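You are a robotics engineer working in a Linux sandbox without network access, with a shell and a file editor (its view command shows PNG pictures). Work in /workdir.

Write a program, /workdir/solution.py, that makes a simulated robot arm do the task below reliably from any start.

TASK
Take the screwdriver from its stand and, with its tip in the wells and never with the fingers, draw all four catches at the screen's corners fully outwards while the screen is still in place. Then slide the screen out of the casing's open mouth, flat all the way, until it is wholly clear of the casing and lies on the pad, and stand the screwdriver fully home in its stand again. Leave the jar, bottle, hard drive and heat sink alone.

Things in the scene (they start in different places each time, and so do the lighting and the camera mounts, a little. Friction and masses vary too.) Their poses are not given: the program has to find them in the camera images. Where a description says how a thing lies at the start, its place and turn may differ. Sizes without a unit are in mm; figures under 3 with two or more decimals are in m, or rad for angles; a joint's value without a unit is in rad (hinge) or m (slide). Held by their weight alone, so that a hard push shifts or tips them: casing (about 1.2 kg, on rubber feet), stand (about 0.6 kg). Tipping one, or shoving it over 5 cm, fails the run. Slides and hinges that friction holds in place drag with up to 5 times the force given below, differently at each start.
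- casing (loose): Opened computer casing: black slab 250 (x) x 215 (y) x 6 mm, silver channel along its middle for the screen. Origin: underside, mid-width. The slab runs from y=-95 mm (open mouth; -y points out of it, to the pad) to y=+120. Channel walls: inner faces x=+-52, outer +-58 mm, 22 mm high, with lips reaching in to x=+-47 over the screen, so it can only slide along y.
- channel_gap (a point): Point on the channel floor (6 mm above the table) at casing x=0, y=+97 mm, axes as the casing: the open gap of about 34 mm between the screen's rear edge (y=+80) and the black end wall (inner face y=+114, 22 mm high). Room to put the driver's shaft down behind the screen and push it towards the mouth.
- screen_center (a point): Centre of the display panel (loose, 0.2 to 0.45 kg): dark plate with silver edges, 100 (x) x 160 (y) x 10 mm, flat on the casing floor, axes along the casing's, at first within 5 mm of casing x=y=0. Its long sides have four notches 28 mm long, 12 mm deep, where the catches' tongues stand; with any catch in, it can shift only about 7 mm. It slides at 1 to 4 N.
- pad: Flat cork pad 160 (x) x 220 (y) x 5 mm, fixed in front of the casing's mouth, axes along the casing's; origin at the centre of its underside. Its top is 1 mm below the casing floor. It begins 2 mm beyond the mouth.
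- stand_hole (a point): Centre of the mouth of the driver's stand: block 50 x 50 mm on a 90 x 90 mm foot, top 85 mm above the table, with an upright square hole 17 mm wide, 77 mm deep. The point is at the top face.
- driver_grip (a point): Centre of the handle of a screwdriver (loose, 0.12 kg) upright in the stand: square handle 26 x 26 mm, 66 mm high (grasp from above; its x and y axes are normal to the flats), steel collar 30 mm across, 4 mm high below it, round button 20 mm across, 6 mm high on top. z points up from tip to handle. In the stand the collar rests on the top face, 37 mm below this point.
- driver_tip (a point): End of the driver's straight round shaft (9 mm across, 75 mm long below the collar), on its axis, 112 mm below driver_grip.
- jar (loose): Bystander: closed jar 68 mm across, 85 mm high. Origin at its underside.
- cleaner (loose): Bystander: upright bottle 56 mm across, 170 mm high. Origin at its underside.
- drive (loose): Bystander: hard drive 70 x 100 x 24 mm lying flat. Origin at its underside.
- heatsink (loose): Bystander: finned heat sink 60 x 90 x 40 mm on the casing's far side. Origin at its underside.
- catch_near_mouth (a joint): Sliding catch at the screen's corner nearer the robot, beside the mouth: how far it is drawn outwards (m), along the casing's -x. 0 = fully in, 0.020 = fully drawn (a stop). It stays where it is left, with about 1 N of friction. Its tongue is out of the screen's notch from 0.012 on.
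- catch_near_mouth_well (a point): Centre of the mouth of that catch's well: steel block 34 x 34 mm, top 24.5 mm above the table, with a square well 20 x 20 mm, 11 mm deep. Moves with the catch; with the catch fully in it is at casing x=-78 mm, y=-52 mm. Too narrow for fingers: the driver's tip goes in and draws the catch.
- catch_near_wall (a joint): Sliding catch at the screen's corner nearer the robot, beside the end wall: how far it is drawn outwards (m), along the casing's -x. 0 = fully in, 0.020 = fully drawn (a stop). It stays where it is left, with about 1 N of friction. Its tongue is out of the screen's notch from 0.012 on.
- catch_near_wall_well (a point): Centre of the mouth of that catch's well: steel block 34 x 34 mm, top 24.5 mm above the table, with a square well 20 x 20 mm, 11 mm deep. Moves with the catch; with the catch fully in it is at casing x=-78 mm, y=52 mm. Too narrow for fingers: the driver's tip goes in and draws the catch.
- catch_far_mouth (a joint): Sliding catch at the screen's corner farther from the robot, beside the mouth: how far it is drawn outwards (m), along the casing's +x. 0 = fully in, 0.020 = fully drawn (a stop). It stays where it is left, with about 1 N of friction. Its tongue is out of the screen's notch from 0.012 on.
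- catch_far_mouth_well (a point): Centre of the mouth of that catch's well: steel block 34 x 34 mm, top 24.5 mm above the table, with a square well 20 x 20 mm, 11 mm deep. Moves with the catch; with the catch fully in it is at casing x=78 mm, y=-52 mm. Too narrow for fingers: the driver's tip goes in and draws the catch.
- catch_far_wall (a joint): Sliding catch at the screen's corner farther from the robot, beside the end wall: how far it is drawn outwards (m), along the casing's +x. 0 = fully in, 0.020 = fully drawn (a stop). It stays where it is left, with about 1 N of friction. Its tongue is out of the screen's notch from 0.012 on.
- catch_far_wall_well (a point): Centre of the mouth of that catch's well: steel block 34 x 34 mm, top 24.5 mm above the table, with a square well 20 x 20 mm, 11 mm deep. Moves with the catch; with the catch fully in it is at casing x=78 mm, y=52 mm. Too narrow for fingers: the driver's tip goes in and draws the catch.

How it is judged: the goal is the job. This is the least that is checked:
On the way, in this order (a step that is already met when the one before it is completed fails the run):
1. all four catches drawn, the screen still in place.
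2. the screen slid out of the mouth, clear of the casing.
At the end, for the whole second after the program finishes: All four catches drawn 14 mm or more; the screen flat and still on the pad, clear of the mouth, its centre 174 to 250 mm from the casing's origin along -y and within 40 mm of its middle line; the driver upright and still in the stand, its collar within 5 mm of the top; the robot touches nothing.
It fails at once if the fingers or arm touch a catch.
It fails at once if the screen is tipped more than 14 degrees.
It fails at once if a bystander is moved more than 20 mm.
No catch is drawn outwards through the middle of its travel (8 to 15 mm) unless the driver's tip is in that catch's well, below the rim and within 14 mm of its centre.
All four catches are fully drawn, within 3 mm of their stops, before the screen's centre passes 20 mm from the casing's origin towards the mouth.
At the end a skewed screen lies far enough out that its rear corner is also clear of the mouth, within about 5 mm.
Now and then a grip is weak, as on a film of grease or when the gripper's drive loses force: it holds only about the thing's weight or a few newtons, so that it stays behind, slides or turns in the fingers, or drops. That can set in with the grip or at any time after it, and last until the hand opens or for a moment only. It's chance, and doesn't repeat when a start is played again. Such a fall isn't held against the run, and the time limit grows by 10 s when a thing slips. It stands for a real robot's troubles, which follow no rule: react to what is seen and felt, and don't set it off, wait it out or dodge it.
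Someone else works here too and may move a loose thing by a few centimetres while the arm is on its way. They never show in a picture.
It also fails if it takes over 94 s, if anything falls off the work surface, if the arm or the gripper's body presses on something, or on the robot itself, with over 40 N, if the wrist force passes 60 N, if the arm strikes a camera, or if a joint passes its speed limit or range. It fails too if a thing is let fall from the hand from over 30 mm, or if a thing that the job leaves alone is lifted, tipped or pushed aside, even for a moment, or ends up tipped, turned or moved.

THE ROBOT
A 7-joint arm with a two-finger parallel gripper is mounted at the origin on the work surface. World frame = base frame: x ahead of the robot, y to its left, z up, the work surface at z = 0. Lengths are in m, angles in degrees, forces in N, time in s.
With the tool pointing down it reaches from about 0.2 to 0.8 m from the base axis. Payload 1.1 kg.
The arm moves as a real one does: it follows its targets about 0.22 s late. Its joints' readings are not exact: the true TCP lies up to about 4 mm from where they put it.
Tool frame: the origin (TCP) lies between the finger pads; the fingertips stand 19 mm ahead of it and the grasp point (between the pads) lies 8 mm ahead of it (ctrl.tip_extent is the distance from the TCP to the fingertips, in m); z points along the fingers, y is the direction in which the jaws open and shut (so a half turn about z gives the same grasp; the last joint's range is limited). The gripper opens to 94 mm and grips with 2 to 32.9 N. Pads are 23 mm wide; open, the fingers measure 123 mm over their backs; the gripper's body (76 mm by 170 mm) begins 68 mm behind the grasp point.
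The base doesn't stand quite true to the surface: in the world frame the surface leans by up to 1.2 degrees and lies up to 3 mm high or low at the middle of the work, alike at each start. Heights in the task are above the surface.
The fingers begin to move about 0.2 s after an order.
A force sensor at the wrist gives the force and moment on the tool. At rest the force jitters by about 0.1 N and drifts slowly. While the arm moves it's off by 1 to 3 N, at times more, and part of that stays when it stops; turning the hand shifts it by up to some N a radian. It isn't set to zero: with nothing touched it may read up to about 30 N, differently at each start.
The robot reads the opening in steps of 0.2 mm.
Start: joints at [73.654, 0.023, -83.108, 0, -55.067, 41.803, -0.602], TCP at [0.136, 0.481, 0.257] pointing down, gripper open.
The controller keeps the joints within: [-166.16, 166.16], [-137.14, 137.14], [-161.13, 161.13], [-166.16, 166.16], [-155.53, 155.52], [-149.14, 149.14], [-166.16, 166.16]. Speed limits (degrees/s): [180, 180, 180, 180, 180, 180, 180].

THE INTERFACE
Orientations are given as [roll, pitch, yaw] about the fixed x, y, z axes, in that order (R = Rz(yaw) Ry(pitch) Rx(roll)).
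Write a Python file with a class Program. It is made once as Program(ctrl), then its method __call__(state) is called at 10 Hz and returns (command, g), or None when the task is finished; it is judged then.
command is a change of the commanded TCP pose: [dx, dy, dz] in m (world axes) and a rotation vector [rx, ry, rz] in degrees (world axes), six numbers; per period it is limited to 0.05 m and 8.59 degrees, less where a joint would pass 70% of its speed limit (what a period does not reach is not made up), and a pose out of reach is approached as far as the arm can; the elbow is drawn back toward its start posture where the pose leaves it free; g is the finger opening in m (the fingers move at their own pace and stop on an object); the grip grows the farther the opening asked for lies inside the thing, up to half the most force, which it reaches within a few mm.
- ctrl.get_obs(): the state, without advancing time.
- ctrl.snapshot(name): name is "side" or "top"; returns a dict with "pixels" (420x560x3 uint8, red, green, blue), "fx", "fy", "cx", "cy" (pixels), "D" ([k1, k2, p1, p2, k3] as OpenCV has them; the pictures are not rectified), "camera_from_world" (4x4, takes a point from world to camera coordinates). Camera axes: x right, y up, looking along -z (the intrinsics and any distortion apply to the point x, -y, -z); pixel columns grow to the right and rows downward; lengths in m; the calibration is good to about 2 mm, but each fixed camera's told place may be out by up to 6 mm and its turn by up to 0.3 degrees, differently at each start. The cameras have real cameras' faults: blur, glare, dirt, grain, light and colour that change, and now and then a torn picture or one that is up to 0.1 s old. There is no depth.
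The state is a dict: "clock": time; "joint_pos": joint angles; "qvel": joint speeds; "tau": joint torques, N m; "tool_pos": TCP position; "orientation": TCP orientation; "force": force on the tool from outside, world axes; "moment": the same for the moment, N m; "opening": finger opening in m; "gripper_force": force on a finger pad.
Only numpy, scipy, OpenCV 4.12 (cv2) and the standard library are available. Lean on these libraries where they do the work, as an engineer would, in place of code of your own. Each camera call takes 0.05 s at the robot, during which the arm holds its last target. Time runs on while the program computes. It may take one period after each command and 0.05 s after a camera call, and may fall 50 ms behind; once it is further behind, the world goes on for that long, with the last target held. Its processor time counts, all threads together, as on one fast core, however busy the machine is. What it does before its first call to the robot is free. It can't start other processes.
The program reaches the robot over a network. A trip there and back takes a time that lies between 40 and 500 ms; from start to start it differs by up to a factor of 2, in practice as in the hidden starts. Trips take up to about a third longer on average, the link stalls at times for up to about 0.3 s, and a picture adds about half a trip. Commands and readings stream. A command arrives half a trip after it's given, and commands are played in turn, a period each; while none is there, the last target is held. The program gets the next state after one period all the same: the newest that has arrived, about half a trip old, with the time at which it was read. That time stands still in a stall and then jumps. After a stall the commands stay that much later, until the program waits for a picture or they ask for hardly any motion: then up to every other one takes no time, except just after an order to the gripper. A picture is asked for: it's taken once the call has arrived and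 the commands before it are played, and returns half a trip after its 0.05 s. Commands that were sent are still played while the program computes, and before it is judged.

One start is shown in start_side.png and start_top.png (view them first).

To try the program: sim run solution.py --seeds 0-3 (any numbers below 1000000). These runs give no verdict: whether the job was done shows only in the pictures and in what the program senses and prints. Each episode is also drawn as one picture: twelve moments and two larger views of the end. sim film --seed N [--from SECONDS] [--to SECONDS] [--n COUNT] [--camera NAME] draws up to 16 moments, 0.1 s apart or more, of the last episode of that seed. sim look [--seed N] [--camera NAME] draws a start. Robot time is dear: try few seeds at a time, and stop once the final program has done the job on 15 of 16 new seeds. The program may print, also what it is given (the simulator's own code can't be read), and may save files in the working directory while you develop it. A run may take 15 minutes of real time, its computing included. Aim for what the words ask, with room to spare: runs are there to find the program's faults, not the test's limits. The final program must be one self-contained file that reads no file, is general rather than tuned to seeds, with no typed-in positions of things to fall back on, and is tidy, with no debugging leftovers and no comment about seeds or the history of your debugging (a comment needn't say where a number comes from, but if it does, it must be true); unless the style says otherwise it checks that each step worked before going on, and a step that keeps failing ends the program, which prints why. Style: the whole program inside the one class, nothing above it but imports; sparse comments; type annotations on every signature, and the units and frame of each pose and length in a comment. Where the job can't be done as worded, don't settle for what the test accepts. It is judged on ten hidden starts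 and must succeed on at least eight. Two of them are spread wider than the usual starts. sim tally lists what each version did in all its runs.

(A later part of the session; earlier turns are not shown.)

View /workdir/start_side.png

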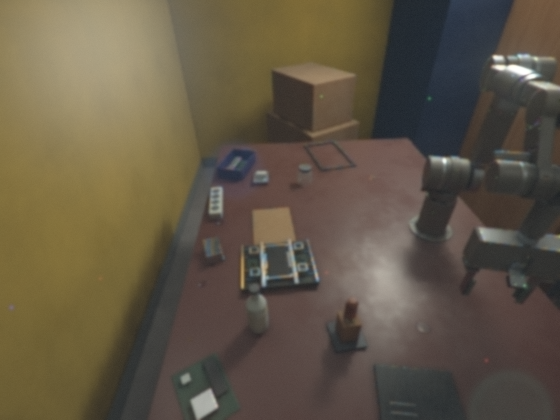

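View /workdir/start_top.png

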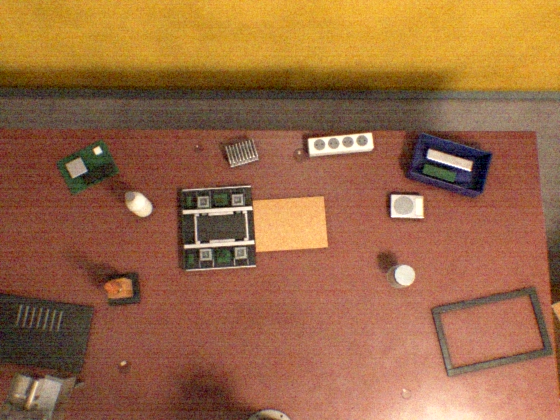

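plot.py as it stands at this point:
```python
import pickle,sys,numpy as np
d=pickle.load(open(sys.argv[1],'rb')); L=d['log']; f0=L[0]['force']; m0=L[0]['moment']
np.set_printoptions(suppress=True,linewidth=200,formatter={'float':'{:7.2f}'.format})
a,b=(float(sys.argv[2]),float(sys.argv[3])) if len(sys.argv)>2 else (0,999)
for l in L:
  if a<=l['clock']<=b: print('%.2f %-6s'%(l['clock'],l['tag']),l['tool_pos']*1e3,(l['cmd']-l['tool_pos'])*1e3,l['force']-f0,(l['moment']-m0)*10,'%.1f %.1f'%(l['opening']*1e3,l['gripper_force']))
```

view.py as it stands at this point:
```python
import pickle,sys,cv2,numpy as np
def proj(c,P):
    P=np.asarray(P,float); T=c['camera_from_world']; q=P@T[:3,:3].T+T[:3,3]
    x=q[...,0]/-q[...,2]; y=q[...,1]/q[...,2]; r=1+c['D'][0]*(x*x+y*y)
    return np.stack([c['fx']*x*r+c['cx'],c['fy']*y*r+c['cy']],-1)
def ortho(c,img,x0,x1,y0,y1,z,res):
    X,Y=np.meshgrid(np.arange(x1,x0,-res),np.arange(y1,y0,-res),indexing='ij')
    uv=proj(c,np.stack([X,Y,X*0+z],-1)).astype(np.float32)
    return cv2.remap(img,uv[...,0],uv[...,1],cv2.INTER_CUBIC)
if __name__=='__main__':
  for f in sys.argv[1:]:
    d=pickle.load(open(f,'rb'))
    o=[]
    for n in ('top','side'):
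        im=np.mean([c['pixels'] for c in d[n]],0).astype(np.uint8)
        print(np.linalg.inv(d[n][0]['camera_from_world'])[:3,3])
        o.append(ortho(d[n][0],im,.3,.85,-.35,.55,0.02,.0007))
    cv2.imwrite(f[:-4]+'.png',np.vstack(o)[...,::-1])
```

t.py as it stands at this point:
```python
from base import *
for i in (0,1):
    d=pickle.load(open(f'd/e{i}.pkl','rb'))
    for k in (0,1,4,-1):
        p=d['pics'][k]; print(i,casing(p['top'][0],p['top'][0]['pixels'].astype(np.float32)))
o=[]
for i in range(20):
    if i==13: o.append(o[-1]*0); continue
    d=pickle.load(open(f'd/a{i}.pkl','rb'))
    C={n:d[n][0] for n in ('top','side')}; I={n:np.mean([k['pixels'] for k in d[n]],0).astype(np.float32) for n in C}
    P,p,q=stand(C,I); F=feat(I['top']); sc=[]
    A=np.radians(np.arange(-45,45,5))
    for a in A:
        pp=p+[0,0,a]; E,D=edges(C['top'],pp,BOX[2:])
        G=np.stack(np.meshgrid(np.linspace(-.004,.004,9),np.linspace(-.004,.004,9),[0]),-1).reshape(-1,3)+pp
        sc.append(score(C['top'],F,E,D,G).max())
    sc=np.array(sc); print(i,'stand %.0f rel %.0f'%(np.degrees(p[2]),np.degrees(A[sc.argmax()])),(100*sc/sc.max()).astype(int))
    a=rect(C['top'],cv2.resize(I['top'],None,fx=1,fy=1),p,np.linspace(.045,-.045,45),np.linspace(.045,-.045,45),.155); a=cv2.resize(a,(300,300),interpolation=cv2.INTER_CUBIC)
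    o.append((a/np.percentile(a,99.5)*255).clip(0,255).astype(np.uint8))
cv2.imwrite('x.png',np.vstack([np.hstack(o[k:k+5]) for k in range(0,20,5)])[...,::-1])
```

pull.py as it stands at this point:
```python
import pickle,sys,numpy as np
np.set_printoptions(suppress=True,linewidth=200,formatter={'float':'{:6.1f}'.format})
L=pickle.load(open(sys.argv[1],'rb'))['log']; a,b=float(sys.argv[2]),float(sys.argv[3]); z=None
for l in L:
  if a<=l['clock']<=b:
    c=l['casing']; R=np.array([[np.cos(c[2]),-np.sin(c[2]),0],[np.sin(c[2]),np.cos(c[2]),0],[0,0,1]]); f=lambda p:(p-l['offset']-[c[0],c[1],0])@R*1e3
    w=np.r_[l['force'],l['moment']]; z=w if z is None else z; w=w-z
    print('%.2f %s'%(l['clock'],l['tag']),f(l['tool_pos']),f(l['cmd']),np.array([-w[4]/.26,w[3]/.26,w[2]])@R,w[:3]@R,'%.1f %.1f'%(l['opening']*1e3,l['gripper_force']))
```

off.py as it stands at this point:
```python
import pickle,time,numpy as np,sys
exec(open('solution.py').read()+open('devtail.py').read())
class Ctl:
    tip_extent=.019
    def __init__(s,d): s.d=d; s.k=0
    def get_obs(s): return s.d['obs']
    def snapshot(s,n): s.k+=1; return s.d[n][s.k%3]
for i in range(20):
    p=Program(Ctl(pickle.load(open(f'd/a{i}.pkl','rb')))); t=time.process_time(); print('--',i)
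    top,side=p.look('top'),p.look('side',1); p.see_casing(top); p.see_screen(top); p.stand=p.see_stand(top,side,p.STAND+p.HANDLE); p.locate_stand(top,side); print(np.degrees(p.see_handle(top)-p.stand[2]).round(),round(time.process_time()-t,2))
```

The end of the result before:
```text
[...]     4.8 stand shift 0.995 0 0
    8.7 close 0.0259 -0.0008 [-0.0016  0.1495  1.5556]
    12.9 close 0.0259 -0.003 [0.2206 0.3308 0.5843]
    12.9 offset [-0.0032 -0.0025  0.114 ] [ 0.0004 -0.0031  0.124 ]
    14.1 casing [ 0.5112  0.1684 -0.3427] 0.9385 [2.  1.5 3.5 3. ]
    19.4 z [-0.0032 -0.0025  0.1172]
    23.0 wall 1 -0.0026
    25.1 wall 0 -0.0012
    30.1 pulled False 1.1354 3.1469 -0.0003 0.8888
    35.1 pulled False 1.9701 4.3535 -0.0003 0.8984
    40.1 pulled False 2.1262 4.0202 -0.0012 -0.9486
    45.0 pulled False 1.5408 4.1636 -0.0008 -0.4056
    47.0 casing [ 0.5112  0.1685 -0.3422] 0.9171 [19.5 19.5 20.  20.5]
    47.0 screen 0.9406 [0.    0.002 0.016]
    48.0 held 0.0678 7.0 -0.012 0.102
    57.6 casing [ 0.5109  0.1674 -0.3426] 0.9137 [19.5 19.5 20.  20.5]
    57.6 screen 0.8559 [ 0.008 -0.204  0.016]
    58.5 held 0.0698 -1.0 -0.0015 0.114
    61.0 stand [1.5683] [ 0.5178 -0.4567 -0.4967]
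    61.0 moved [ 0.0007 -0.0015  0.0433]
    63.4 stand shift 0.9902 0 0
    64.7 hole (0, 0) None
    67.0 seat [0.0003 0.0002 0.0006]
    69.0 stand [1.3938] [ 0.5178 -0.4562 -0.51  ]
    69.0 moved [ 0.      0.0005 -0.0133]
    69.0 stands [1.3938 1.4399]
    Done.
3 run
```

```bash
cd /workdir; python3 plot.py d/r5.pkl 64 67| sed 's/  */ /g'; echo; python3 plot.py d/r5.pkl 73.7 78| sed 's/  */ /g';echo; python3 plot.py d/r5.pkl 85.5 90| sed 's/  */ /g' | awk 'NR%2'; python3 - <<'E'
import pickle,cv2,numpy as np
from view import proj
o=[]
for i in (0,9,5):
    P=[p for p in pickle.load(open(f'd/r{i}.pkl','rb'))['pics'] if p['name']=='side' and p['tag']=='inspect']
    for k in range(0,len(P),3):
        c=P[k]; im=np.median([p['pixels'] for p in P[k:k+3]],0).astype(np.uint8)
        uv=proj(c,c['tcp']-[0,0,.05]); a=cv2.getRectSubPix(im,(80,80),tuple(uv)).astype(float); a=(a/np.percentile(a,99)*255).clip(0,255).astype(np.uint8)
        o.append(cv2.resize(a,(400,400),interpolation=cv2.INTER_CUBIC))
cv2.imwrite('x.png',np.vstack([np.hstack(o[:4]),np.hstack(o[4:8])])[...,::-1])
E
sim film --seed 5 --from 64.5 --to 90 --n 16 --camera side
```

View /workdir/x.png

```text
64.07 seat [ 469.15 -391.64 222.22] [ 1.14 2.45 -20.29] [ 2.31 -2.14 -0.97] [ -0.45 -2.08 2.41] 25.9 16.4
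64.17 seat [ 470.53 -390.93 214.25] [ -0.24 1.75 -12.33] [ 2.76 -2.96 -1.30] [ -0.30 -1.74 2.40] 25.9 16.4
64.27 seat [ 470.27 -389.70 207.96] [ 0.02 0.51 -6.04] [ 2.85 -1.58 -1.83] [ -0.25 -1.70 2.51] 25.9 16.4
64.37 seat [ 470.42 -389.31 205.31] [ -0.13 0.12 -3.39] [ 2.63 -1.30 -1.28] [ -0.31 -1.84 2.54] 25.9 16.4
64.47 seat [ 470.55 -389.17 204.30] [ -0.26 -0.02 -2.37] [ 2.72 -1.27 -1.07] [ -0.28 -1.80 2.48] 25.9 16.4
64.57 seat [ 470.54 -389.05 203.72] [ -0.26 -0.14 -1.79] [ 2.29 -1.44 -0.85] [ -0.39 -1.74 2.46] 25.9 16.4
64.82 seat [ 470.44 -388.91 202.99] [ -0.15 -0.28 -3.56] [ 2.38 -1.36 -0.88] [ -0.30 -1.81 2.49] 25.9 16.4
64.92 seat [ 470.47 -388.93 202.73] [ -0.18 -0.25 -5.80] [ 2.45 -1.25 -0.84] [ -0.26 -1.76 2.50] 25.9 16.4
65.02 seat [ 470.50 -388.96 201.53] [ -0.22 -0.23 -7.11] [ 2.11 -1.66 -0.73] [ -0.23 -1.70 2.50] 25.9 16.4
65.12 seat [ 470.42 -388.90 199.43] [ -0.14 -0.29 -7.51] [ 2.53 -1.49 -0.97] [ -0.34 -1.82 2.61] 25.9 16.4
65.22 seat [ 470.62 -388.56 197.04] [ -0.34 -0.63 -7.61] [ 2.72 -1.53 -1.04] [ -0.32 -1.93 2.52] 25.9 16.4
65.32 seat [ 470.62 -388.54 194.60] [ -0.33 -0.65 -7.67] [ 2.35 -2.11 -1.34] [ -0.35 -1.78 2.54] 25.9 16.4
65.42 seat [ 470.92 -388.79 193.36] [ -0.64 -0.40 -8.94] [ 2.48 -0.99 6.02] [ 1.18 -0.00 2.45] 25.9 16.4
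65.52 seat [ 471.09 -388.91 190.21] [ -0.81 -0.28 11.15] [ 3.50 -1.67 -0.78] [ -0.85 -4.15 2.49] 25.9 16.4
65.62 seat [ 470.90 -388.77 188.10] [ -0.62 -0.42 13.27] [ 3.07 -1.60 -1.01] [ -0.67 -3.22 2.49] 25.9 16.4
65.72 seat [ 469.97 -387.99 188.74] [ 0.31 -1.20 12.62] [ 2.48 -2.31 -1.68] [ -0.82 -3.18 2.54] 25.9 16.4
65.82 inspect [ 469.81 -387.86 192.47] [ 0.47 -1.33 14.37] [ 2.92 -1.35 -1.00] [ -0.36 -2.16 2.57] 25.9 16.4
65.92 inspect [ 469.98 -388.00 195.79] [ 0.31 -1.19 27.50] [ 2.74 -1.38 -1.11] [ -0.35 -1.76 2.53] 25.9 16.4
66.02 inspect [ 469.82 -387.87 200.37] [ 0.46 -1.32 50.31] [ 2.42 -1.97 -2.24] [ -0.34 -1.83 2.54] 25.9 16.4
66.12 inspect [ 469.84 -387.89 212.40] [ 0.44 -1.30 65.68] [ 2.62 -0.82 -2.34] [ -0.41 -1.75 2.49] 25.9 16.4
66.22 inspect [ 470.52 -388.45 233.07] [ -0.23 -0.74 61.45] [ 1.81 -1.97 -2.07] [ -0.27 -1.84 2.57] 25.9 16.4
66.32 inspect [ 471.25 -389.08 257.03] [ -0.97 -0.11 42.97] [ 4.07 -1.75 -1.70] [ -0.19 -1.88 2.49] 25.9 16.4
66.42 inspect [ 471.72 -389.48 277.69] [ -2.95 5.90 22.31] [ 2.57 -0.97 0.71] [ -0.25 -1.81 2.51] 25.9 16.4
66.52 inspect [ 471.45 -389.23 290.58] [ -7.20 22.48 9.42] [ 1.60 -1.80 -0.77] [ -0.74 -1.70 2.47] 25.9 16.4
66.62 inspect [ 470.35 -385.49 296.76] [ -13.65 46.79 3.24] [ 2.93 -2.33 -1.70] [ -0.60 -1.58 2.49] 25.9 16.4
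66.72 inspect [ 467.98 -375.20 302.32] [ -21.84 75.77 -2.32] [ 3.83 -2.79 -1.03] [ -1.08 -1.93 2.51] 25.9 16.4
66.82 inspect [ 462.77 -355.09 303.68] [ -27.33 95.50 -3.68] [ 3.61 -2.06 -0.59] [ -1.13 -1.87 2.40] 25.9 16.4
66.92 inspect [ 455.18 -325.27 304.64] [ -30.47 105.52 -4.64] [ 2.74 -2.70 -0.81] [ -0.80 -1.72 2.37] 25.9 16.4

73.72 seat [ 466.46 -387.54 181.55] [ -0.32 -0.15 -0.94] [ 2.12 -1.43 -0.48] [ -0.04 -0.96 1.07] 25.9 16.4
73.97 seat [ 466.56 -387.52 181.55] [ -0.42 -0.17 -3.44] [ 1.79 -1.24 -0.67] [ 0.33 -0.17 1.08] 25.9 16.4
74.08 seat [ 466.60 -387.55 181.56] [ -0.47 -0.14 -5.94] [ 1.62 -0.89 -0.66] [ 0.90 0.19 1.25] 25.9 16.4
74.17 seat [ 466.55 -387.49 180.62] [ -0.41 -0.20 -7.51] [ 2.25 -1.59 0.10] [ 0.14 -1.75 1.19] 25.9 16.4
74.28 seat [ 466.19 -387.13 178.25] [ -0.05 -0.56 -7.64] [ 2.75 -1.93 -0.25] [ 0.01 -1.63 1.15] 25.9 16.4
74.38 seat [ 465.69 -386.71 175.35] [ 0.44 -0.98 -7.23] [ 2.10 -1.42 -0.61] [ 0.41 -1.03 1.19] 25.9 16.4
74.47 seat [ 465.90 -387.08 173.04] [ 0.24 -0.61 -7.42] [ 2.30 -1.53 -0.51] [ 0.17 -1.69 1.18] 25.9 16.4
74.58 seat [ 466.03 -387.37 170.91] [ 0.10 -0.32 -7.79] [ 2.53 -1.33 -0.47] [ 0.18 -1.55 1.13] 25.9 16.4
74.67 seat [ 466.22 -387.13 168.50] [ -0.08 -0.56 -7.89] [ 2.24 -1.44 -0.37] [ 0.26 -1.48 1.17] 25.9 16.4
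74.78 seat [ 466.32 -387.17 166.09] [ -0.19 -0.52 -7.97] [ 2.78 -1.60 -0.43] [ 0.14 -1.62 1.17] 25.9 16.4
74.88 seat [ 466.28 -387.20 163.59] [ -0.14 -0.49 -7.97] [ 2.34 -1.42 -0.25] [ 0.26 -1.40 1.22] 25.9 16.4
74.97 seat [ 466.30 -387.23 161.10] [ -0.16 -0.46 -7.99] [ 2.44 -1.21 -0.47] [ 0.17 -1.44 1.23] 25.9 16.4
75.08 seat [ 466.31 -387.24 158.62] [ -0.17 -0.44 -8.01] [ 2.29 -1.43 -0.11] [ 0.17 -1.44 1.17] 25.9 16.4
75.17 seat [ 466.30 -387.26 156.12] [ -0.17 -0.43 -8.01] [ 2.39 -1.23 -0.45] [ 0.29 -1.35 1.26] 25.9 16.4
75.28 seat [ 466.31 -387.26 153.63] [ -0.17 -0.43 -8.01] [ 2.08 -1.10 -0.28] [ 0.20 -1.35 1.18] 25.9 16.4
75.38 seat [ 466.31 -387.27 151.13] [ -0.18 -0.42 -8.01] [ 2.54 -0.93 -0.57] [ 0.29 -1.30 1.25] 25.9 16.4
75.47 seat [ 466.31 -387.27 148.63] [ -0.18 -0.42 -8.02] [ 2.35 -1.02 -0.60] [ 0.26 -1.29 1.18] 25.9 16.4
75.58 seat [ 466.32 -387.27 146.13] [ -0.18 -0.42 -5.52] [ 2.26 -1.60 -0.39] [ 0.32 -1.25 1.24] 25.9 16.4
75.67 seat [ 466.28 -387.23 143.73] [ -0.14 -0.46 -3.12] [ 2.58 -1.26 -0.53] [ 0.24 -1.26 1.18] 25.9 16.4
75.78 seat [ 466.17 -387.13 142.23] [ -0.04 -0.56 -1.61] [ 2.44 -1.19 -0.50] [ 0.34 -1.05 1.17] 25.9 16.4
75.88 seat [ 466.24 -387.19 141.74] [ -0.10 -0.50 -7.13] [ 2.18 -1.31 -0.35] [ 0.38 -0.99 1.17] 25.9 16.4
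75.97 seat [ 466.33 -387.30 141.34] [ -0.19 -0.39 -12.72] [ 2.04 -1.32 -0.33] [ 0.51 -0.72 1.23] 25.9 16.4
76.08 seat [ 466.67 -387.62 138.92] [ -0.53 -0.07 -16.30] [ 2.52 -2.21 -0.22] [ 0.22 -1.67 1.11] 25.9 16.4
76.17 seat [ 466.59 -387.52 134.15] [ -0.46 -0.17 -17.53] [ 1.90 -2.07 -0.10] [ 0.20 -1.20 1.16] 25.9 16.4
76.28 seat [ 466.28 -387.23 128.23] [ -0.14 -0.46 -17.61] [ 1.96 -2.08 -0.41] [ 0.34 -0.88 1.17] 25.9 16.4
76.38 seat [ 466.26 -387.18 122.31] [ -0.12 -0.51 -16.69] [ 2.40 -1.80 -0.28] [ 0.41 -0.95 1.17] 25.9 16.4
76.47 seat [ 468.38 -388.97 120.72] [ -2.24 1.28 -15.10] [ -0.17 0.85 17.16] [ 3.70 -1.85 1.83] 25.9 16.5
76.58 seat [ 470.89 -390.53 119.05] [ -4.75 2.84 1.67] [ 1.75 1.86 19.49] [ 4.74 -8.31 2.43] 25.9 16.5
76.67 inspect [ 471.87 -391.19 117.94] [ -5.74 3.51 8.39] [ 2.63 1.01 18.09] [ 3.48 -9.32 2.19] 25.9 16.5
76.78 inspect [ 471.83 -391.16 117.95] [ -5.69 3.47 25.18] [ 4.42 -1.30 17.48] [ -0.84 -12.71 1.44] 25.9 16.4
76.88 inspect [ 469.75 -388.72 118.20] [ -3.61 1.03 52.94] [ 4.56 -2.79 2.21] [ -3.03 -4.80 0.59] 25.9 16.4
76.97 inspect [ 464.43 -382.43 122.19] [ 1.71 -5.26 88.17] [ 1.25 -0.23 -3.40] [ 1.61 1.97 1.42] 25.9 16.4
77.08 inspect [ 464.41 -383.61 143.57] [ 1.73 -4.08 106.01] [ 0.44 -1.40 -1.98] [ 0.80 1.71 1.16] 25.9 16.4
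77.17 inspect [ 466.43 -385.62 175.92] [ -0.29 -2.07 101.67] [ 1.68 -1.72 -1.63] [ 0.91 1.38 1.14] 25.9 16.4
77.28 inspect [ 467.53 -386.56 211.26] [ -1.39 -1.13 83.14] [ 2.27 -0.93 -0.73] [ 0.85 1.31 1.15] 25.9 16.4
77.38 inspect [ 468.28 -387.25 244.20] [ -2.14 -0.44 55.80] [ 0.89 -1.80 -0.26] [ 0.89 1.21 1.18] 25.9 16.4
77.47 inspect [ 468.46 -387.41 269.35] [ -3.79 5.30 30.65] [ 1.53 -1.03 0.49] [ 0.88 1.21 1.12] 25.9 16.4
77.58 inspect [ 467.90 -387.06 284.68] [ -7.64 21.71 15.32] [ 2.25 -1.16 -0.02] [ 0.91 1.05 1.19] 25.9 16.4
77.67 inspect [ 465.77 -384.30 292.20] [ -12.86 46.87 7.80] [ 1.59 -1.93 -1.64] [ 0.37 1.37 0.97] 25.9 16.4
77.78 inspect [ 464.03 -375.59 300.01] [ -21.40 77.25 -0.01] [ 2.47 -3.11 -0.06] [ -0.12 0.79 0.92] 25.9 16.4
77.88 inspect [ 458.86 -355.97 302.98] [ -26.70 97.41 -2.98] [ 1.59 -2.38 0.32] [ 0.12 1.15 0.95] 25.9 16.4
77.97 inspect [ 451.59 -326.78 303.75] [ -29.90 108.00 -3.75] [ 1.30 -1.23 -0.07] [ 0.30 1.12 1.05] 25.9 16.4

85.53 seat [ 437.61 -376.62 201.54] [ -0.14 -0.39 -7.76] [ 1.79 -1.47 -0.82] [ 0.51 0.40 1.61] 25.9 16.4
85.73 seat [ 437.62 -376.63 196.58] [ -0.15 -0.38 -7.80] [ 1.44 -0.95 -1.32] [ 0.56 0.34 1.64] 25.9 16.4
85.93 seat [ 437.57 -376.59 191.72] [ -0.11 -0.42 -7.95] [ 1.76 -1.46 -0.80] [ 0.52 0.44 1.69] 25.9 16.4
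86.13 seat [ 437.66 -376.67 187.70] [ -0.19 -0.34 -8.92] [ 1.88 -0.76 -0.51] [ 0.48 0.36 1.61] 25.9 16.4
86.33 seat [ 437.62 -376.63 182.81] [ -0.15 -0.38 -9.03] [ 1.75 -1.01 -0.85] [ 0.55 0.40 1.61] 25.9 16.4
86.53 seat [ 437.61 -376.63 177.83] [ -0.15 -0.38 -4.05] [ 1.48 -1.33 -1.36] [ 0.62 0.38 1.61] 25.9 16.4
86.73 seat [ 437.55 -376.56 175.07] [ -0.08 -0.45 -1.30] [ 1.83 -1.02 -0.99] [ 0.59 0.44 1.60] 25.9 16.4
86.93 seat [ 437.66 -376.68 174.77] [ -0.20 -0.33 -12.99] [ 1.58 -1.25 -0.80] [ 0.55 0.46 1.64] 25.9 16.4
87.13 seat [ 437.81 -376.83 169.31] [ -0.34 -0.18 -19.53] [ 1.30 -1.06 -0.96] [ 0.56 0.30 1.63] 25.9 16.4
87.33 seat [ 437.58 -376.59 157.95] [ -0.12 -0.42 -19.17] [ 1.78 -1.45 -0.58] [ 0.63 0.36 1.68] 25.9 16.4
87.53 seat [ 437.55 -376.57 146.44] [ -0.09 -0.44 -7.66] [ 2.33 -1.85 -0.67] [ 0.47 0.33 1.61] 25.9 16.4
87.73 seat [ 437.47 -376.49 140.60] [ -0.00 -0.52 -1.82] [ 1.72 -1.13 -0.90] [ 0.57 0.48 1.58] 25.9 16.4
87.93 seat [ 437.70 -376.71 140.01] [ -0.24 -0.30 -5.23] [ 1.70 -1.21 -0.99] [ 0.68 0.38 1.56] 25.9 16.4
88.13 seat [ 437.72 -376.74 137.98] [ -0.25 -0.27 -7.20] [ 1.80 -0.95 -1.02] [ 0.64 0.45 1.57] 25.9 16.4
88.33 seat [ 437.61 -376.62 134.10] [ -0.14 -0.39 -7.32] [ 1.80 -1.19 -0.36] [ 0.59 0.40 1.62] 25.9 16.4
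88.53 seat [ 437.61 -376.63 130.15] [ -0.14 -0.38 -7.38] [ 1.60 -1.04 -0.70] [ 0.59 0.34 1.54] 25.9 16.4
88.73 seat [ 437.62 -376.63 126.18] [ -0.15 -0.38 -7.41] [ 1.83 -1.12 -1.06] [ 0.66 0.43 1.65] 25.9 16.4
88.93 seat [ 437.62 -376.63 122.19] [ -0.15 -0.38 -7.41] [ 1.77 -1.19 -1.08] [ 0.56 0.32 1.60] 25.9 16.4
89.13 seat [ 437.62 -376.63 118.20] [ -0.16 -0.38 -7.42] [ 1.91 -1.05 -0.90] [ 0.66 0.44 1.60] 25.9 16.4
89.33 seat [ 439.25 -377.97 117.35] [ -1.79 0.96 0.05] [ 0.19 0.79 12.03] [ 3.90 0.34 2.05] 25.9 16.5
89.53 seat [ 440.28 -378.80 117.32] [ -2.81 1.79 0.07] [ -0.45 0.60 14.76] [ 4.46 0.01 1.98] 25.9 16.5
89.73 seat [ 439.68 -378.23 116.61] [ -2.21 1.22 0.78] [ 2.06 -1.24 -0.03] [ 0.40 0.05 1.53] 35.6 0.0
89.93 seat [ 438.10 -376.47 116.05] [ -0.63 -0.54 22.56] [ 1.63 -1.26 -0.03] [ 0.46 0.10 1.53] 61.1 0.0
picture: /workdir/pics/part_2_5.png
```

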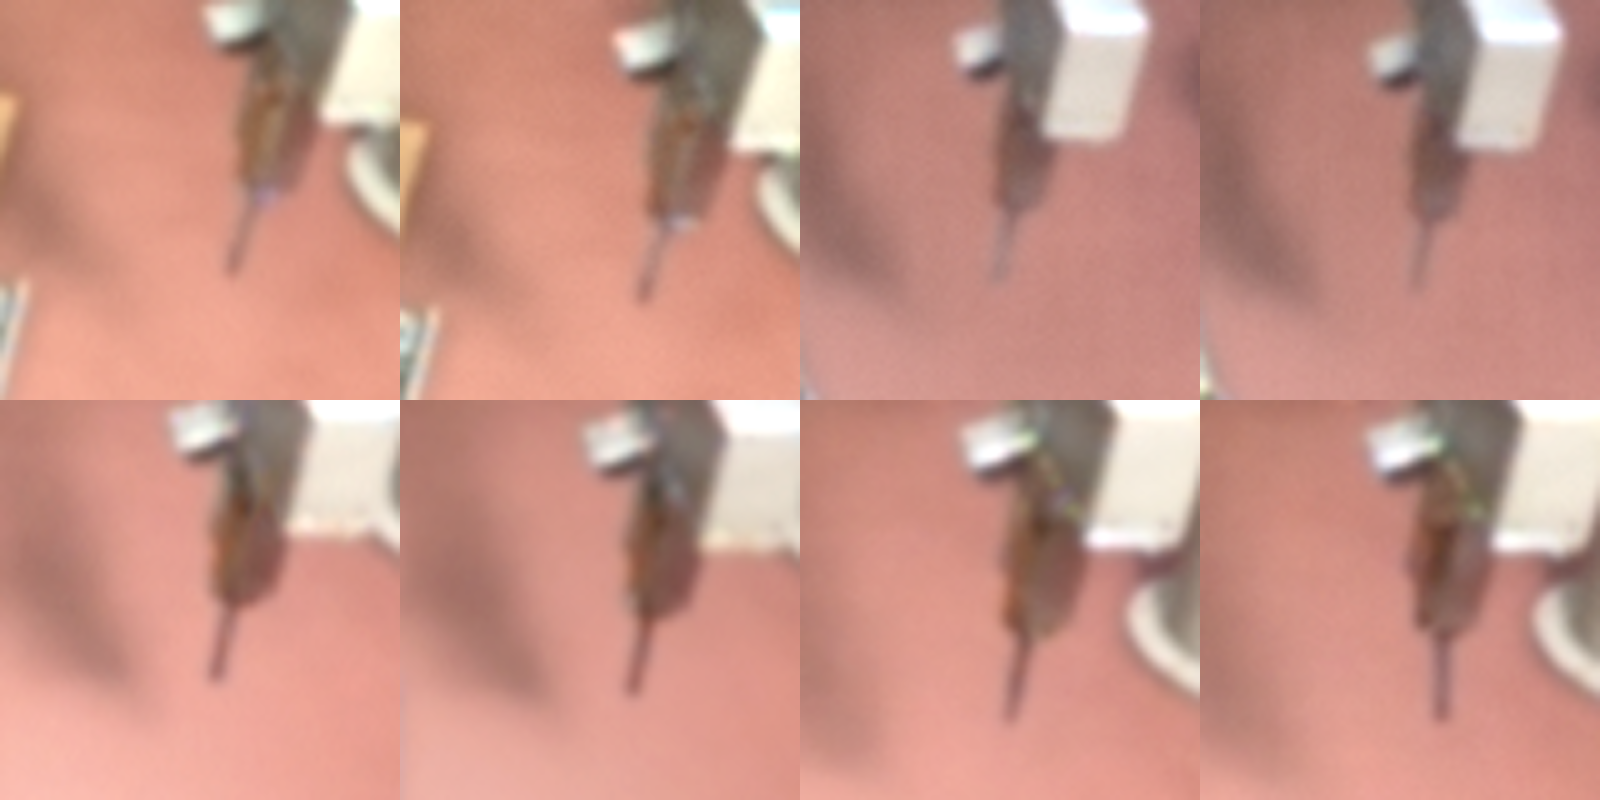

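```bash
cd /workdir; cat > lib.py <<'E'
import pickle,time,numpy as np,sys,glob,cv2
exec(open('solution.py').read()+open('devtail.py').read())
class Ctl:
    tip_extent=.019
    def __init__(s,obs): s.obs=obs; s.q=[]
    def get_obs(s): return s.obs
    def snapshot(s,n): return s.q.pop(0)
def groups(f):
    d=pickle.load(open(f,'rb')); G=[]
    for p in d['pics']:
        if G and G[-1][0]['name']==p['name'] and G[-1][0]['t']==p['t']: G[-1].append(p)
        else: G.append([p])
    c=Ctl(d['log'][0]); P=Program(c)
    def look(g): c.q=list(g); return P.look(g[0]['name'],len(g))
    return P,G,look,d['log']
E
cat > t.py <<'E'
from lib import *
def held(self,side,tcp,turn):
        across = self.about_z(turn)[:, 0]
        pads = tcp + self.PADS * self.DOWN
        tilts, shifts, lengths = np.radians(np.arange(-50, 50.1, 1)), np.arange(-0.009, 0.0091, 0.001), np.arange(0.012, 0.175, 0.003)
        axes = np.outer(np.sin(tilts), across) + np.outer(np.cos(tilts), self.DOWN)
        points = pads + axes[:, None, None] * lengths[:, None] + (shifts[:, None] * across)[:, None]
        pixels = self.project(side, points).reshape(-1, len(lengths), 2)
        along = pixels[:, -1:] - pixels[:, :1]
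        normal = 3 * along[..., ::-1] * [1, -1] / np.linalg.norm(along, axis=-1, keepdims=True)
        middle, left, right = (self.sample(side["colour"], pixels + k * normal) for k in (0, -1, 1))
        line = np.linalg.norm(2*middle - left - right,axis=-1)/2 - 0.5*np.linalg.norm(left-right,axis=-1)
        line=np.sqrt(np.maximum(line,0))
        total = np.cumsum(line, axis=1)
        shaft, beyond = 20, 5  # samples along the shaft and past its tip
        tips = np.arange(shaft+1, len(lengths) - beyond)
        score = (2 * total[:, tips] - total[:, tips - shaft] - total[:, tips + beyond])/shaft
        score*=np.tile(1-(shifts/0.04)**2,len(tilts))[:,None]
        pose, tip = np.unravel_index(score.argmax(), score.shape)
        T=np.repeat(tilts,len(shifts)); other=score[abs(T-T[pose])>.14].max()
        return np.round([score.max(),score.max()/other, np.degrees(tilts[pose // len(shifts)]), shifts[pose % len(shifts)]*1e3, lengths[tips[tip]]*1e3],2)
np.set_printoptions(suppress=True)
for i in (0,9,5):
    P,G,look,L=groups(f'd/r{i}.pkl')
    for g in G:
        if g[0]['name']=='side' and g[0]['tag']=='inspect':
            st=[l for l in L if l['clock']>g[0]['t']][0]; print(i,held(P,look(g),st['tool_pos'],0),held(P,look(g[-1:]),st['tool_pos'],0))
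print('stands')
for i in range(12):
    P,G,look,L=groups(f'd/r{i}.pkl'); P.note=lambda *a:0; P.see_casing(look(G[0])); out=[]
    for a,b in zip(G,G[1:]):
        if a[0]['name']=='top' and b[0]['name']=='side' and len(b)==1 and a[0]['t']==b[0]['t']:
            top,side=look(a),look(b); st=[l for l in L if l['clock']>=a[0]['t']][0]; empty=st['opening']<.04
            P.stand=P.see_stand(top,side,P.STAND+(() if empty else P.HANDLE))
            yaws = np.radians(np.arange(0, 90, 15)); 
            c=max(P.fit_boxes(top,np.array([*P.stand[:2],y]),P.HANDLE,[(.003,0)])[0] for y in yaws)
            q=P.fit_boxes(side,P.stand,P.STAND,[(.018,0),(.006,0)])[1]
            pts=P.place([q[0],q[1],0],P.grid(np.array([-.028,0,.028]),np.array([0.]),0)+np.linspace(.12,.15,6)[:,None]*[0,0,1])
            v=P.sample(side['colour'],P.project(side,pts)).mean(1); rid=v[1]-(v[0]+v[2])/2
            f=lambda pts:P.sample(top['colour'],P.project(top,P.place(P.stand,pts))).reshape(-1,3)
            hole=f(P.grid(*[np.linspace(-.004,.004,3)]*2,.085)).mean(0); hand=f(P.grid(*[np.linspace(-.007,.007,4)]*2,.158)).mean(0)
            face=np.median(f(np.array([[[.02*a,.02*b,.085] for a in (-1,0,1) for b in (-1,0,1) if a or b]])),0)
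            print(i,'EMPTY' if empty else 'full ',round(c,2),rid.round(2),(hole-face).round(2),(hand-face).round(2))
E
python3 t.py; for i in 0 5 9; do python3 pull.py d/r$i.pkl 22.2 23.7 | sed 's/  */ /g' | cut -d' ' -f1-17; done
```

```text
0 [  0.23   1.68  -1.    -1.   114.  ] [  0.23   1.76  -1.    -1.   117.  ]
0 [  0.24   1.6   -2.    -0.   114.  ] [  0.24   1.72  -2.    -0.   114.  ]
9 [  0.22   1.29   1.    -0.   111.  ] [  0.22   1.17   3.    -3.   114.  ]
9 [  0.19   1.07  -2.     2.   108.  ] [  0.2    1.22  -2.     2.   108.  ]
5 [  0.31   1.47  -1.    -0.   111.  ] [  0.27   1.4   -1.    -1.   114.  ]
5 [  0.34   1.24  -2.    -0.   111.  ] [  0.35   1.22  -2.    -0.   108.  ]
5 [  0.33   1.44  -2.    -0.   108.  ] [  0.31   1.41  -2.    -0.   105.  ]
5 [  0.31   1.3  -12.     3.   111.  ] [  0.31   1.84 -10.    -0.   111.  ]
stands
0 full  1.47 [0.08 0.08 0.2 ] [-0.09  0.28  0.18] [ 0.01  0.14 -0.04]
0 full  1.45 [0.11 0.06 0.17] [-0.08  0.26  0.19] [ 0.01  0.13 -0.04]
0 EMPTY 1.26 [-0.01  0.    0.01] [-0.47  0.23  0.04] [-0.09  0.04 -0.04]
0 full  1.52 [0.14 0.04 0.17] [-0.09  0.25  0.2 ] [ 0.02  0.12 -0.05]
1 full  1.28 [0.14 0.32 0.32] [-0.08  0.14 -0.  ] [0.02 0.15 0.03]
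1 full  1.23 [0.07 0.38 0.34] [-0.1   0.12 -0.03] [0.01 0.14 0.01]
1 EMPTY 1.2 [ 0.27 -0.28 -0.08] [-0.4   0.14 -0.11] [-0.05  0.05  0.  ]
2 full  1.31 [0.14 0.01 0.14] [-0.17  0.26  0.29] [-0.03  0.19  0.05]
2 full  1.29 [0.14 0.   0.14] [-0.12  0.28  0.1 ] [-0.03  0.2   0.  ]
2 EMPTY 1.22 [-0.    0.    0.01] [-0.58  0.41  0.04] [-0.06  0.05 -0.01]
3 full  1.39 [0.11 0.03 0.09] [-0.19  0.35  0.24] [0.03 0.22 0.03]
3 full  1.36 [0.1  0.02 0.13] [-0.18  0.33  0.27] [0.04 0.21 0.02]
3 EMPTY 1.26 [ 0.    0.01 -0.03] [-0.49  0.16 -0.04] [-0.05  0.04 -0.02]
4 full  1.27 [-0.15  0.31  0.32] [-0.12  0.19  0.09] [-0.    0.2   0.07]
4 full  1.32 [-0.14  0.26  0.23] [-0.1   0.19  0.12] [-0.02  0.18  0.03]
4 EMPTY 1.23 [ 0.02 -0.    0.07] [-0.48  0.3   0.21] [-0.1   0.11 -0.03]
5 full  1.37 [0.12 0.   0.17] [-0.    0.21  0.02] [0.   0.21 0.04]
5 full  1.35 [0.13 0.02 0.18] [0.01 0.21 0.02] [0.   0.21 0.04]
5 EMPTY 1.31 [ 0.03  0.01 -0.01] [-0.47  0.16 -0.12] [-0.06  0.05  0.03]
5 EMPTY 1.28 [ 0.05  0.01 -0.01] [-0.46  0.14 -0.11] [-0.06  0.05  0.03]
5 EMPTY 1.31 [ 0.01  0.02 -0.02] [-0.49  0.17 -0.13] [-0.07  0.05  0.02]
5 full  1.36 [0.13 0.07 0.25] [-0.01  0.2   0.02] [0.   0.23 0.06]
6 full  1.18 [ 0.04 -0.04  0.1 ] [-0.09  0.15  0.03] [-0.04  0.15 -0.04]
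6 full  1.17 [-0.03  0.    0.14] [-0.08  0.2  -0.06] [-0.11  0.21 -0.01]
6 EMPTY 1.17 [ 0.01 -0.01 -0.01] [-0.64  0.49  0.29] [-0.11  0.07  0.04]
7 full  1.42 [-0.01  0.15  0.26] [-0.58  0.63  0.72] [0.04 0.24 0.11]
7 full  1.41 [0.01 0.17 0.24] [-0.58  0.67  0.78] [0.06 0.24 0.13]
7 EMPTY 1.01 [ 0.03 -0.    0.06] [-0.78  0.68 -0.16] [-0.09  0.13 -0.1 ]
8 full  1.4 [-0.21  0.19  0.06] [-0.47  0.43  0.39] [-0.02  0.16  0.05]
8 full  1.39 [-0.2   0.2   0.04] [-0.43  0.41  0.33] [-0.01  0.17  0.06]
8 EMPTY 1.28 [ 0.02  0.01 -0.03] [-0.64  0.4   0.19] [-0.05  0.06  0.05]
9 full  1.24 [0.08 0.1  0.15] [-0.05  0.18  0.  ] [-0.    0.12 -0.02]
9 full  1.22 [0.11 0.09 0.16] [-0.05  0.19  0.06] [-0.    0.11  0.06]
9 EMPTY 1.16 [-0.01  0.    0.  ] [-0.4   0.13  0.06] [-0.11  0.08 -0.08]
9 full  1.35 [0.14 0.08 0.17] [-0.05  0.15  0.05] [-0.01  0.12  0.04]
10 full  1.16 [-0.11  0.17  0.19] [-0.22  0.23  0.11] [-0.02  0.15  0.01]
10 full  1.26 [-0.11  0.16  0.2 ] [-0.3   0.27  0.14] [-0.02  0.16  0.02]
10 EMPTY 1.12 [-0.01 -0.    0.03] [-0.58  0.48 -0.  ] [-0.04  0.05 -0.01]
11 full  1.36 [-0.17  0.23  0.21] [-0.03  0.13 -0.01] [ 0.04  0.03 -0.01]
11 full  1.25 [-0.15  0.19  0.17] [-0.03  0.05 -0.01] [-0.01  0.02  0.01]
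11 EMPTY 1.14 [ 0.05 -0.04  0.05] [-0.2  -0.06 -0.16] [-0.08 -0.01 -0.12]
22.29 cal [ 27.0 100.6 8.3] [ 28.0 104.5 9.5] [ 0.0 0.0 0.0] [ 0.0 0.0
22.39 cal [ 26.3 101.1 7.0] [ 28.0 105.6 9.5] [ -0.0 -0.0 -0.3] [ -0.2 0.1
22.49 cal [ 26.2 102.1 7.3] [ 28.0 106.7 9.5] [ -0.0 -0.0 -0.1] [ -0.2 -0.2
22.59 cal [ 27.2 104.0 8.7] [ 28.0 107.8 9.5] [ 0.0 -0.0 0.4] [ -0.2 -0.1
22.69 cal [ 27.6 105.4 9.6] [ 28.0 108.9 9.5] [ -0.0 -0.0 0.2] [ -0.0 -0.2
22.79 cal [ 27.7 106.6 9.9] [ 28.0 110.0 9.5] [ -0.0 -0.0 -0.2] [ 0.1 -0.1
22.89 cal [ 27.7 107.5 10.0] [ 28.0 111.1 9.5] [ 0.3 -1.4 0.1] [ 0.4 -1.0
22.99 cal [ 27.7 107.9 9.9] [ 28.0 97.9 9.5] [ -0.2 -2.1 0.4] [ -0.4 -2.1
23.09 cal [ 27.6 111.3 9.9] [ 28.0 100.5 9.5] [ -0.4 -2.5 0.5] [ -0.3 -2.4
23.19 cal [ 27.6 111.3 9.8] [ 28.0 100.5 9.5] [ -0.3 -2.3 0.6] [ -0.2 -2.4
23.29 cal [ 27.1 110.7 9.4] [ 28.0 100.5 9.5] [ 0.0 -1.0 0.2] [ -0.1 -0.7
23.39 cal [ 27.2 108.3 9.8] [ 28.0 100.5 9.5] [ -0.1 -0.0 -0.0] [ -0.2 0.1
23.49 cal [ 27.9 105.7 10.3] [ 29.1 100.5 9.5] [ -0.0 -0.0 0.0] [ -0.1 0.6
23.59 cal [ 28.1 103.4 10.4] [ 30.2 100.5 9.5] [ -0.0 -0.1 0.2] [ 0.5 0.2
23.69 cal [ 28.5 102.2 10.4] [ 31.3 100.5 9.5] [ -0.1 -0.1 0.1] [ -0.5 -0.3
22.26 cal [ 28.0 107.0 10.0] [ 28.0 110.0 9.5] [ 0.0 0.0 0.0] [ 0.0 0.0
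22.36 cal [ 28.1 108.2 10.1] [ 28.0 111.1 9.5] [ 0.0 0.0 -0.2] [ -0.1 0.0
22.46 cal [ 28.1 109.3 10.2] [ 28.0 112.2 9.5] [ 0.0 -0.3 -0.2] [ 0.2 -0.4
22.56 cal [ 27.9 109.9 10.1] [ 28.0 113.3 9.5] [ 0.2 -1.9 -0.1] [ 0.4 -2.3
22.66 cal [ 27.7 110.7 10.0] [ 28.0 100.1 9.5] [ -0.1 -2.1 0.1] [ -0.1 -2.2
22.76 cal [ 27.7 111.6 10.0] [ 28.0 100.5 9.5] [ -0.3 -2.3 -0.3] [ 0.1 -2.5
22.86 cal [ 27.6 111.5 9.5] [ 28.0 100.5 9.5] [ 0.2 -2.4 0.0] [ 0.2 -2.3
22.96 cal [ 27.1 110.1 9.0] [ 28.0 100.5 9.5] [ 0.0 0.1 -0.7] [ -0.3 0.4
23.06 cal [ 27.6 107.3 9.7] [ 28.0 100.5 9.5] [ 0.0 0.1 -0.7] [ 0.4 0.1
23.16 cal [ 27.9 104.6 10.2] [ 29.1 100.5 9.5] [ -0.0 -0.0 -0.5] [ -0.6 -0.2
23.26 cal [ 28.2 102.8 10.4] [ 30.2 100.5 9.5] [ -0.0 0.0 -0.3] [ -0.5 -0.1
23.36 cal [ 28.8 101.8 10.4] [ 31.3 100.5 9.5] [ -0.0 0.1 -0.2] [ -0.0 -0.2
23.46 cal [ 29.4 101.0 10.4] [ 32.4 100.5 9.5] [ -0.0 0.1 -0.2] [ -0.1 0.1
23.56 cal [ 29.8 100.4 10.4] [ 33.5 100.5 9.5] [ -0.1 0.1 -0.4] [ -0.3 -0.0
23.66 cal [ 30.1 99.7 11.0] [ 34.6 100.5 9.5] [ -0.1 -0.0 -1.0] [ -0.7 -0.2
22.23 cal [ 27.8 102.2 9.8] [ 28.0 104.5 9.5] [ 0.0 0.0 0.0] [ 0.0 0.0
22.33 cal [ 27.6 103.2 9.5] [ 28.0 105.6 9.5] [ -0.0 -0.0 0.1] [ -0.3 0.0
22.43 cal [ 27.4 104.3 9.2] [ 28.0 106.7 9.5] [ -0.0 0.0 0.2] [ 0.3 -0.2
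22.53 cal [ 27.2 105.3 8.9] [ 28.0 107.8 9.5] [ -0.0 -0.0 0.3] [ 0.2 -0.0
22.63 cal [ 27.0 106.3 8.7] [ 28.0 108.9 9.5] [ 0.0 0.0 0.3] [ 0.1 0.0
22.73 cal [ 26.8 107.4 8.4] [ 28.0 110.0 9.5] [ -0.0 -0.0 0.1] [ -0.1 -0.4
22.83 cal [ 26.6 108.5 8.1] [ 28.0 111.1 9.5] [ -0.1 -0.1 0.2] [ -0.3 -0.5
22.93 cal [ 27.3 109.3 8.6] [ 28.0 112.2 9.5] [ -0.2 -2.0 -0.5] [ -0.4 -1.6
23.03 cal [ 27.8 110.3 9.4] [ 28.0 99.6 9.5] [ -0.2 -2.4 -0.3] [ -0.3 -2.5
23.13 cal [ 27.9 111.4 9.6] [ 28.0 100.5 9.5] [ -0.1 -2.4 0.2] [ -0.3 -2.7
23.23 cal [ 28.0 111.0 9.6] [ 28.0 100.5 9.5] [ -0.0 -0.0 -0.1] [ -0.4 0.1
23.33 cal [ 28.4 108.3 9.6] [ 28.0 100.5 9.5] [ -0.0 -0.0 -0.0] [ -0.0 -0.2
23.43 cal [ 28.8 105.4 9.6] [ 28.0 100.5 9.5] [ 0.0 -0.0 0.0] [ -0.1 0.2
23.53 cal [ 29.1 103.3 9.6] [ 29.1 100.5 9.5] [ -0.1 -0.1 0.5] [ 0.4 -0.2
23.63 cal [ 29.5 102.1 9.6] [ 30.2 100.5 9.5] [ 0.0 -0.0 0.0] [ -0.0 -0.2
```

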